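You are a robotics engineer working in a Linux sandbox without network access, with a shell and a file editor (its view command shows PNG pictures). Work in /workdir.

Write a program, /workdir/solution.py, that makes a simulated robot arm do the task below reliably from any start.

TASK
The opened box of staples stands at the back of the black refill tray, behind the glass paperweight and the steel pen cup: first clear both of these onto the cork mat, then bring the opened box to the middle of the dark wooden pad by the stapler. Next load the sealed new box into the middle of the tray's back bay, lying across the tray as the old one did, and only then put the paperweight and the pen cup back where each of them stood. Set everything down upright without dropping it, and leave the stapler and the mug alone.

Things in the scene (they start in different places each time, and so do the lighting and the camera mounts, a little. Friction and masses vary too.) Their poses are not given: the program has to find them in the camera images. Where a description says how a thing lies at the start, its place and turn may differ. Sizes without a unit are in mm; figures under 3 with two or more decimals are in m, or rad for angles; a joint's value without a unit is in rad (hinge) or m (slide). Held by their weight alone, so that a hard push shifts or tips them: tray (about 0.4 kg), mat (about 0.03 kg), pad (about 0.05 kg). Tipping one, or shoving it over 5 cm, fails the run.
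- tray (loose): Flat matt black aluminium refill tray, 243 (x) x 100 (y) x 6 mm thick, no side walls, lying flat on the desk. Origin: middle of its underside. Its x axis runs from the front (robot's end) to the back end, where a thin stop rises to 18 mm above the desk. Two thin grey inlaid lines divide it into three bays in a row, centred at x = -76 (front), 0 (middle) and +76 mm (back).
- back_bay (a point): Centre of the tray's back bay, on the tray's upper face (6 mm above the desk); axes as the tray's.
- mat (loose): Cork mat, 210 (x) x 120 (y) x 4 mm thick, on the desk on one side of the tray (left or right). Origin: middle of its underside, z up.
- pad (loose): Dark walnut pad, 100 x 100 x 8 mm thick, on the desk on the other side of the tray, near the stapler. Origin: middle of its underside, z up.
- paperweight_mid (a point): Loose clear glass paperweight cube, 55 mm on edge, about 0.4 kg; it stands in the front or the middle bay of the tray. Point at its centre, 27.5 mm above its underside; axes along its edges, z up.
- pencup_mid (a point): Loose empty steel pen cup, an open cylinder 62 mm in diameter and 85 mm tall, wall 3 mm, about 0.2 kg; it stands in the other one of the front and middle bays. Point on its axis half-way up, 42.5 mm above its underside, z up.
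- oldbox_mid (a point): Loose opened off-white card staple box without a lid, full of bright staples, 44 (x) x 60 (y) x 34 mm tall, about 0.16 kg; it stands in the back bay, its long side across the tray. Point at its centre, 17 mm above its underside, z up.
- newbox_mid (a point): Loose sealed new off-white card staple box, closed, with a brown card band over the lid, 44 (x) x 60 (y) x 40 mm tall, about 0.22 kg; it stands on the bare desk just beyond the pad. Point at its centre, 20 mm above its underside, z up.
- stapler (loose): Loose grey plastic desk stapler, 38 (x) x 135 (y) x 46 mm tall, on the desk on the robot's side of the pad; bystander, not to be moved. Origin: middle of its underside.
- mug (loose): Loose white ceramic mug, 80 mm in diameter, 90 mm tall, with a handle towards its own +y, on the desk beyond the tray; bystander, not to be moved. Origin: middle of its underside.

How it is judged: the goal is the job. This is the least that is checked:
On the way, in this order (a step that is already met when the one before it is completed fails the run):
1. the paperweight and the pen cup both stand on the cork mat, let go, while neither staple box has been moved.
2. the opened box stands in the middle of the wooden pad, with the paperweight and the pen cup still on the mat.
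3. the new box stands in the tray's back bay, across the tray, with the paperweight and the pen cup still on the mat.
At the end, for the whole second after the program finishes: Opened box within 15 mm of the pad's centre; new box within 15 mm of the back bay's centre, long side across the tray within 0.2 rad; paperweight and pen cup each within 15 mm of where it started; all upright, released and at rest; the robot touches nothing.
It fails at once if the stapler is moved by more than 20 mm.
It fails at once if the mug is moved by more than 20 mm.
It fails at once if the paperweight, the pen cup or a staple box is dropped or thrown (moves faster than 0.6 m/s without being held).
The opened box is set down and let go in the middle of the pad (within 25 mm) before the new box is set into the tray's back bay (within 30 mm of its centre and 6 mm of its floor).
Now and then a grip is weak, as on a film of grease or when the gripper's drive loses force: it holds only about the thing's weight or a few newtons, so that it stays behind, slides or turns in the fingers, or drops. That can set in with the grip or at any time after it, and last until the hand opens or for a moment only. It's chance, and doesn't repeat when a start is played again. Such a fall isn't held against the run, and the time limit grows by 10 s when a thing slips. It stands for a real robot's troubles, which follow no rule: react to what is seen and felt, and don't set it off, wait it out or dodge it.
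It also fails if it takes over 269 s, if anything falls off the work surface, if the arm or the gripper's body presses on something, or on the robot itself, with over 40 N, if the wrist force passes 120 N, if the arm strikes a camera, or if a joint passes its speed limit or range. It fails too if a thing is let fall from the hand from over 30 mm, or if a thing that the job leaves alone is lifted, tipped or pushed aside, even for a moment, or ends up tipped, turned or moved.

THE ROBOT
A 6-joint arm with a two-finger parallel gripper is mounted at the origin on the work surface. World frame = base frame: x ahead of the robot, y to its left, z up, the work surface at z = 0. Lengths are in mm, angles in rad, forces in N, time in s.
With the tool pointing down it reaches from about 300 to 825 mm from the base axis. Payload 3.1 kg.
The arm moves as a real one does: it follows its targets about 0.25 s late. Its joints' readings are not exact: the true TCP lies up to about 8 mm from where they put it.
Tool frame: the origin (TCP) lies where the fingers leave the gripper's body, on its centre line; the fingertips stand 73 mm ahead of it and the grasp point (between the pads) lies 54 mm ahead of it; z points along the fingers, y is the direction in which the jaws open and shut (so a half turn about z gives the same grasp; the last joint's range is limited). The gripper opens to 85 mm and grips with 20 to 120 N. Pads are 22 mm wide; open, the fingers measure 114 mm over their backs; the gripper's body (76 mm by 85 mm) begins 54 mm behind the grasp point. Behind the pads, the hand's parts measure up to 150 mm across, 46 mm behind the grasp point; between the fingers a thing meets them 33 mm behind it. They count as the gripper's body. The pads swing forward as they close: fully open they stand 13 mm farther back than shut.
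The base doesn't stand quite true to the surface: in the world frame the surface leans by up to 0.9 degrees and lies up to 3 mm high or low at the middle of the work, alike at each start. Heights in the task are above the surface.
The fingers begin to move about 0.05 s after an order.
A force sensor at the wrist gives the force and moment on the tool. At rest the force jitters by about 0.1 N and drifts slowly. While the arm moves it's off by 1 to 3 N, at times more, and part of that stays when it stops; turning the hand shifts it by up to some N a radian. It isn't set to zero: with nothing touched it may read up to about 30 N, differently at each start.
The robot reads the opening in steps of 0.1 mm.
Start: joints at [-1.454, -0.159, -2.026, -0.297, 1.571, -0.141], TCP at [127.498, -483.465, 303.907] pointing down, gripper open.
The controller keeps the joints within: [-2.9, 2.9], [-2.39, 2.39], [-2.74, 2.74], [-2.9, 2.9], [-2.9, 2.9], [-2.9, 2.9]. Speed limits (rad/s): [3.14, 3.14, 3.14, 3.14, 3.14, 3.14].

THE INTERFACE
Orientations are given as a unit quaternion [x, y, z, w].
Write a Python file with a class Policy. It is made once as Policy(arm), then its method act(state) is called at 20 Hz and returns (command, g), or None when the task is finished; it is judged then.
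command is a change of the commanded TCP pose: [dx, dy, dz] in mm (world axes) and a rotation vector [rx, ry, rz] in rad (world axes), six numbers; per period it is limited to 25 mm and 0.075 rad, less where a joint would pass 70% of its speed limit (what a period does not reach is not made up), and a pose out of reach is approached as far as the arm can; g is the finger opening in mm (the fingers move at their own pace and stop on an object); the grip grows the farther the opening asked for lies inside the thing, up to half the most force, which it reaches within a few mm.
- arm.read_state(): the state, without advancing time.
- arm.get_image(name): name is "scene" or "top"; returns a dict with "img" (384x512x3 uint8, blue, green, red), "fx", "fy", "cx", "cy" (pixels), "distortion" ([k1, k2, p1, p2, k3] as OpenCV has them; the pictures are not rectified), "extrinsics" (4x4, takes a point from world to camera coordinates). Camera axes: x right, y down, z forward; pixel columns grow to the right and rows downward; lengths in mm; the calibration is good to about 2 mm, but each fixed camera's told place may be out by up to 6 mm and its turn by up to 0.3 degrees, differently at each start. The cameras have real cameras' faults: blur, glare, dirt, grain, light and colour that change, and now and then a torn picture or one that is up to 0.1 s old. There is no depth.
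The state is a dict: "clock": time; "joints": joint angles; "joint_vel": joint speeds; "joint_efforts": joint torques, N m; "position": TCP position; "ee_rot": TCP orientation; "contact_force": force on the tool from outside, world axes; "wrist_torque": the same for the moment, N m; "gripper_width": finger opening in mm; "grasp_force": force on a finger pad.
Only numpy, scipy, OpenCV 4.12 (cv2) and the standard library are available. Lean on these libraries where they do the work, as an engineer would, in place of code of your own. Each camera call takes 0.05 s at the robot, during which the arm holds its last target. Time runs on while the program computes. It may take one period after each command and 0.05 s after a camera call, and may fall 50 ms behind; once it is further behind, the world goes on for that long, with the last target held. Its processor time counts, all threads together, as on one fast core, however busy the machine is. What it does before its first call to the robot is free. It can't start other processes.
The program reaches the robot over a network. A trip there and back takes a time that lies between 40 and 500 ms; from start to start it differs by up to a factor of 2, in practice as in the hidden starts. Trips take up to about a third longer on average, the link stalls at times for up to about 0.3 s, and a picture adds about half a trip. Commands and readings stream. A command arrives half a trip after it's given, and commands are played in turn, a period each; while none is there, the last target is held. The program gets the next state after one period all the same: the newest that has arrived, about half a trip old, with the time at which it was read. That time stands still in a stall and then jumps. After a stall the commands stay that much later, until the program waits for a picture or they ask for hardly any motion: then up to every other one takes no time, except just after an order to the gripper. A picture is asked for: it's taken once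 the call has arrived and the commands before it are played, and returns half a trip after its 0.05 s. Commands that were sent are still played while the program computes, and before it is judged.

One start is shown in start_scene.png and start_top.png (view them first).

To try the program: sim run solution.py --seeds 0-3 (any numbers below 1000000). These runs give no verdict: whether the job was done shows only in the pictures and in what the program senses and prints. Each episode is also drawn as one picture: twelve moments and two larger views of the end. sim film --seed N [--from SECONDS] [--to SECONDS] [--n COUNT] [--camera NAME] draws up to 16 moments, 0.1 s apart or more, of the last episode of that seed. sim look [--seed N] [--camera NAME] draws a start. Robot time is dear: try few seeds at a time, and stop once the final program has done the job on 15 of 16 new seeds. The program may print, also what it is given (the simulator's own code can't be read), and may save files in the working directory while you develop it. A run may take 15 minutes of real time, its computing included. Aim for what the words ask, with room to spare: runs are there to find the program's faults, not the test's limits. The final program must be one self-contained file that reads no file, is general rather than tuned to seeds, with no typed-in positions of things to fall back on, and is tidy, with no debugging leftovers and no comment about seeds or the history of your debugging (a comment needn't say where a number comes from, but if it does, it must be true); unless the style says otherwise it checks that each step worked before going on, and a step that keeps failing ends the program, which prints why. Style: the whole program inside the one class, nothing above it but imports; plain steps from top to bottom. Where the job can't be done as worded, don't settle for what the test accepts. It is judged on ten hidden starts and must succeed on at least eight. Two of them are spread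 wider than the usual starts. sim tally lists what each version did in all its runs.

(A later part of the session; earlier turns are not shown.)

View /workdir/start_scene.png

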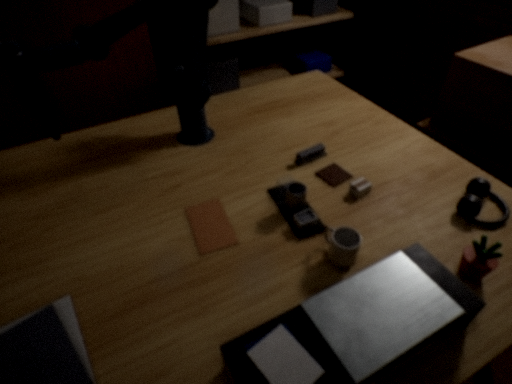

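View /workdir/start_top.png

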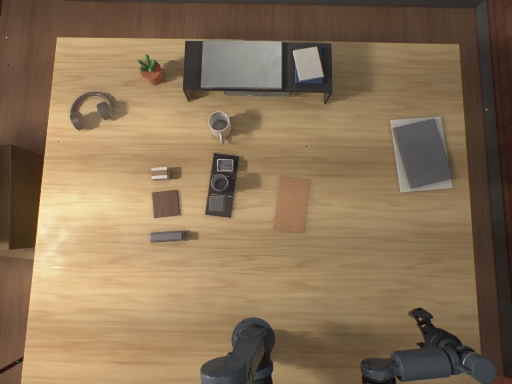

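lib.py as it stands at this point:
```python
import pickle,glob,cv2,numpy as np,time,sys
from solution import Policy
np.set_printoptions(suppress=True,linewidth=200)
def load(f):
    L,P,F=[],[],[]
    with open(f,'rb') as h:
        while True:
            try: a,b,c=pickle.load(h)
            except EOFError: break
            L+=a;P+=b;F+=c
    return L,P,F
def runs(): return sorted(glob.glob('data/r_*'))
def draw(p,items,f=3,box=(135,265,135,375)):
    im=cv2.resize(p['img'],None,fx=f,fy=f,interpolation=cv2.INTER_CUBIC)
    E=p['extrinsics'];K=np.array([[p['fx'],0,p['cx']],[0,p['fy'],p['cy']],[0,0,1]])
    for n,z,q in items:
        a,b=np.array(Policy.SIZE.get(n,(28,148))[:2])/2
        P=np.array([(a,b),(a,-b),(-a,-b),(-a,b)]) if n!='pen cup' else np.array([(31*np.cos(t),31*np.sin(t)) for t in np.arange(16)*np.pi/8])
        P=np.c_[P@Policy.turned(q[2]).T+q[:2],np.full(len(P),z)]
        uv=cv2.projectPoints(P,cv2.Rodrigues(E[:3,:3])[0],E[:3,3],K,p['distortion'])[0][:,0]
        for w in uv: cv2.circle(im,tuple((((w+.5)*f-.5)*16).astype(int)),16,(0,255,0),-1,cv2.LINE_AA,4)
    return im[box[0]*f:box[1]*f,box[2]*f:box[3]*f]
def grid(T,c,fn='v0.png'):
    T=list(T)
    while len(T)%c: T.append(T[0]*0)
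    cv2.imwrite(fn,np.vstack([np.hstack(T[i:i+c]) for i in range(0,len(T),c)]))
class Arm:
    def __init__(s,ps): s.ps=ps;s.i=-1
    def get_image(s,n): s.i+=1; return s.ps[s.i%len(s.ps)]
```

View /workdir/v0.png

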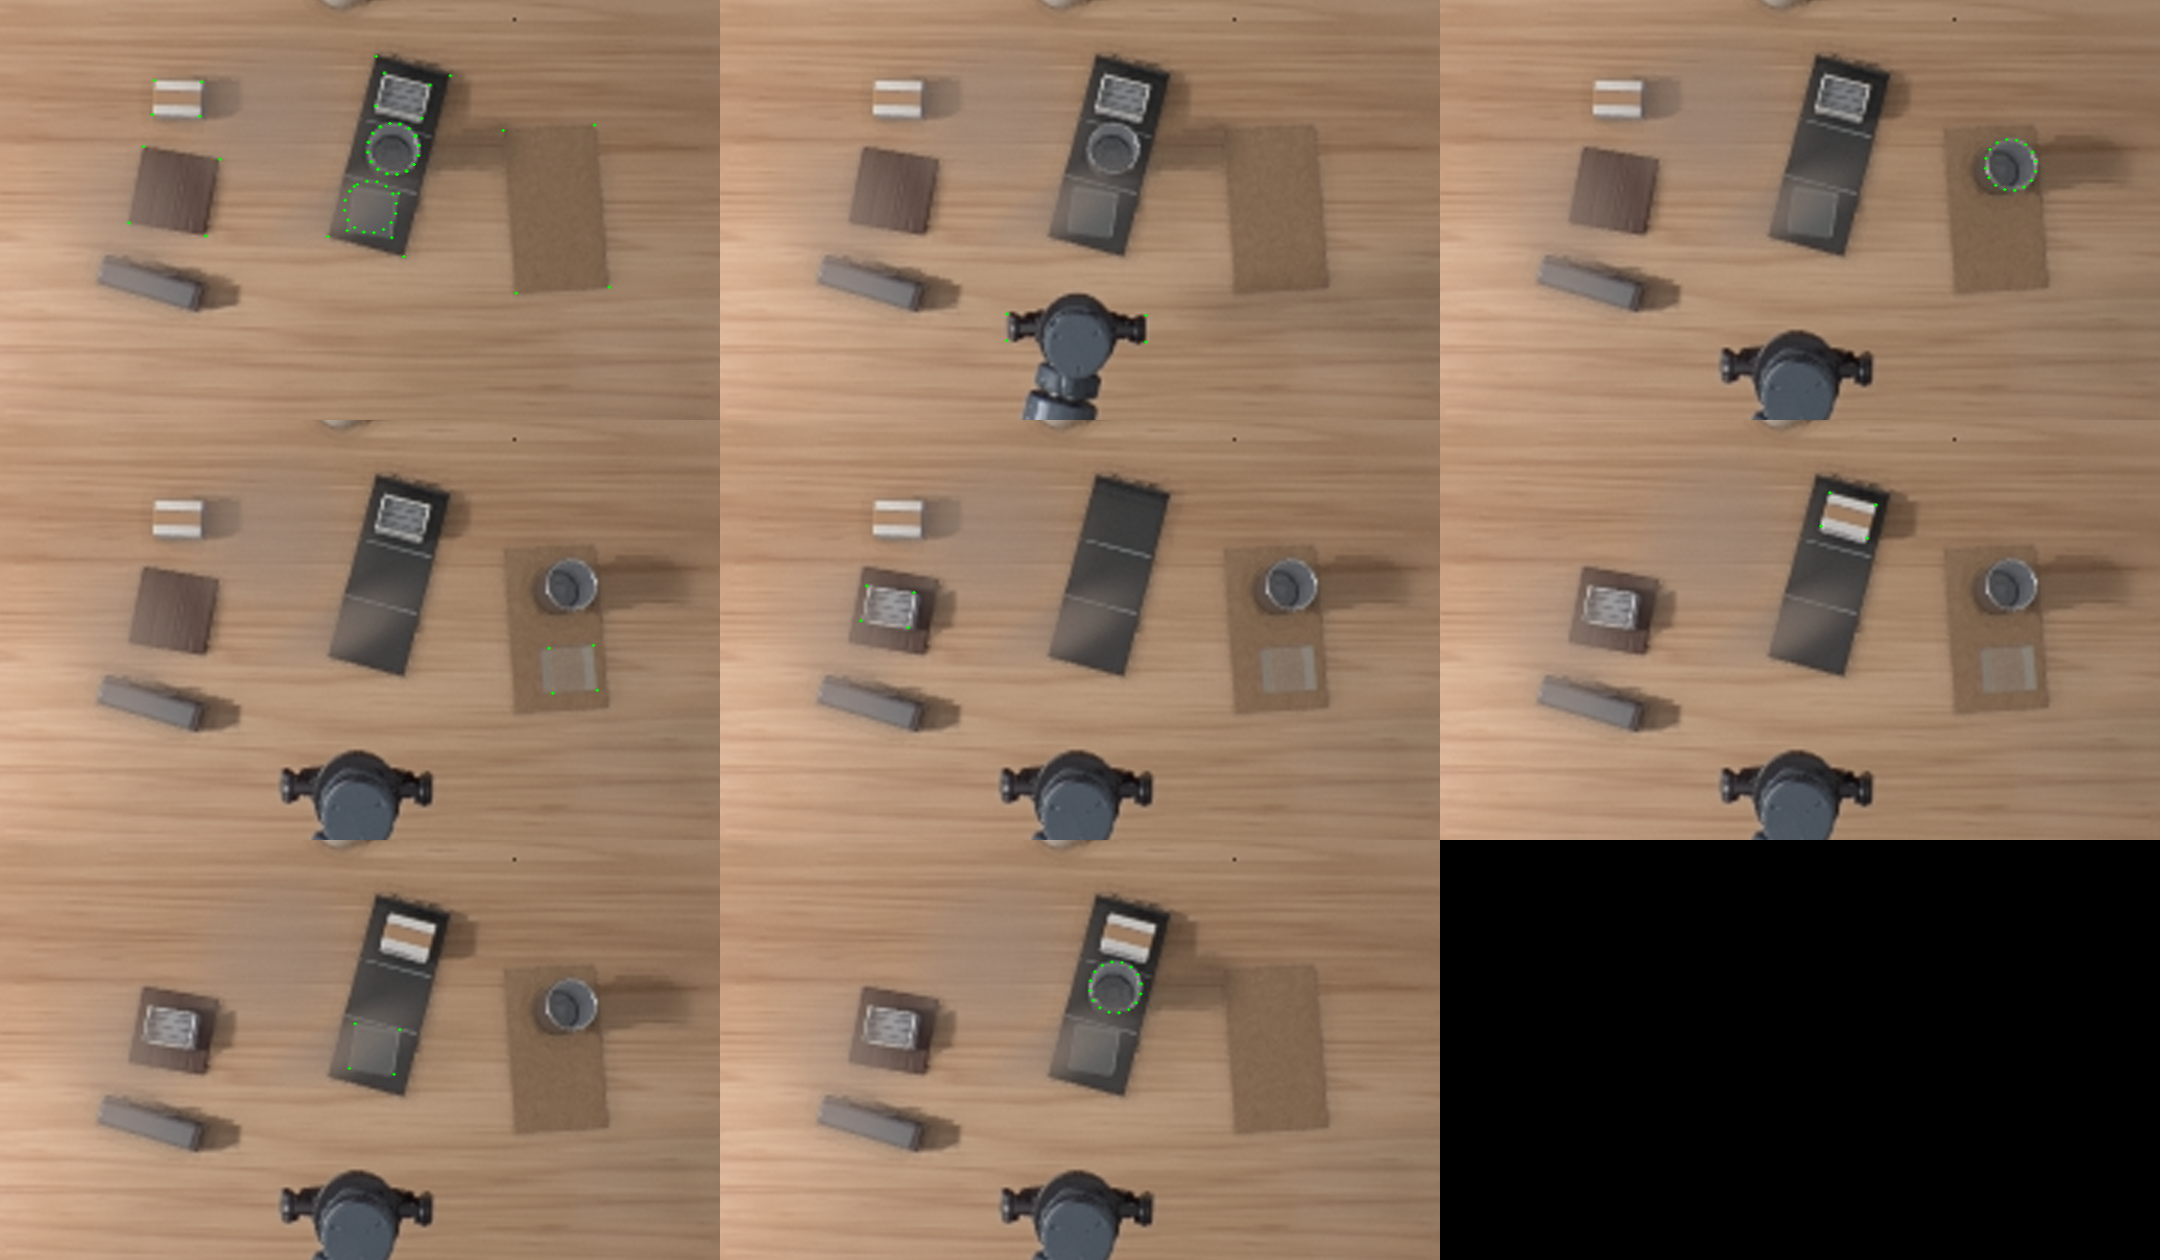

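```bash
cd /workdir; cat > exp2.txt <<'E'

B0=Policy
class Policy(B0):
    def run(s):
        s.take_pose_as_target(); e=s.picture(1); s.survey(e); yield from s.calibrate(e)
        for n in ('paperweight','pen cup','opened box','new box'):
            yield from s.pick(n)
            w=s.SIZE[n][1]; s.opening=w-6; yield from s.wait(1.2)
            w0=s.state['gripper_width']; print(n,w0,s.state['grasp_force'])
            for d in (.8,.5,.3,.1,-.1):
                s.opening=w0-d; yield from s.wait(1.1); print('  ',d,round(s.state['gripper_width'],2),round(s.state['grasp_force'],1))
            yield from s.release()
        # fingertip touches on the bare desk
        for xy in (s.pose['tray'][:2]+(0,-125),s.pose['tray'][:2]+(0,140)):
            s.opening=0
            yield from s.move((*xy,190),0,300); yield from s.move((*xy,81),0,100); yield from s.settle()
            f=s.state['contact_force'][2]
            while s.state['contact_force'][2]-f<2 and s.target[2]>66: yield s.step((0,0,-.05))
            print('touch',s.state['position'])
            yield from s.move((*xy,190),0,100)
E
cat solution.py exp2.txt > dev.py; sim run dev.py --seeds 0
python3 - <<'E'
from lib import *
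L,P,F=load(runs()[-1])
for a,b in zip(L,L[1:]):
    if 'pick' in a[3] and 'carry' in b[3]: print('pick',a[0]['position'].round(1),a[2],a[0]['gripper_width'],a[0]['grasp_force'])
    if 'set_down' in a[3] and 'release' in b[3]: print('place',a[0]['position'].round(1))
E
```

```text
seed 0: ran (89.66 s, 1.43 s of it while the program computed)
  peaks (forces smoothed over 0.04 s; joint_speed as a share of its limit): {'wrist_N': 16.44, 'joint_speed': 0.38}
  printed:
    hand 0.8419384956359863 [0. 3.]
    paperweight 53.997 62.75906324386597
       0.8 54.0 62.8
       0.5 54.0 62.8
       0.3 54.0 62.8
       0.1 54.12 54.3
       -0.1 54.24 45.0
    pen cup 59.163000000000004 67.78930440545082
       0.8 59.16 67.8
       0.5 59.16 67.8
       0.3 59.16 67.8
       0.1 59.29 60.9
       -0.1 59.41 51.9
    opened box 58.548 64.02820944786072
       0.8 58.55 64.0
       0.5 58.55 64.0
       0.3 58.55 64.0
       0.1 58.67 61.6
       -0.1 58.79 53.7
    new box 58.425000000000004 64.30073976516724
       0.8 58.43 64.3
       0.5 58.43 64.3
       0.3 58.43 64.3
       0.1 58.55 60.7
       -0.1 58.67 53.4
    touch [ 536.85744606 -170.23884545   75.36667652]
    touch [537.25194893  94.73939998  72.66436409]
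    Done.
seed 0 drawn, picture: /workdir/pics/film_28_0.png
1 run
pick [535.5 -42.5 139.2] 60 60.27 11.924405855097575
place [ 521.1 -253.5  139.6]
pick [461.4 -18.7 109.5] 53 53.997 56.87455415725708
place [ 421.3 -260.8  110.7]
pick [610.1 -55.5  88.6] 58 58.917 51.43495202064514
place [487.4 233.5  89.2]
pick [602.6 229.3  88.5] 58 58.794000000000004 47.76449739933014
place [610.7 -61.   97.4]
pick [ 419.4 -264.   107.4] 53 54.120000000000005 59.853941202163696
place [461.  -19.8 106.5]
pick [ 519.8 -255.3  137.2] 60 60.27 14.1296804540616
place [535.7 -42.6 136.9]
```

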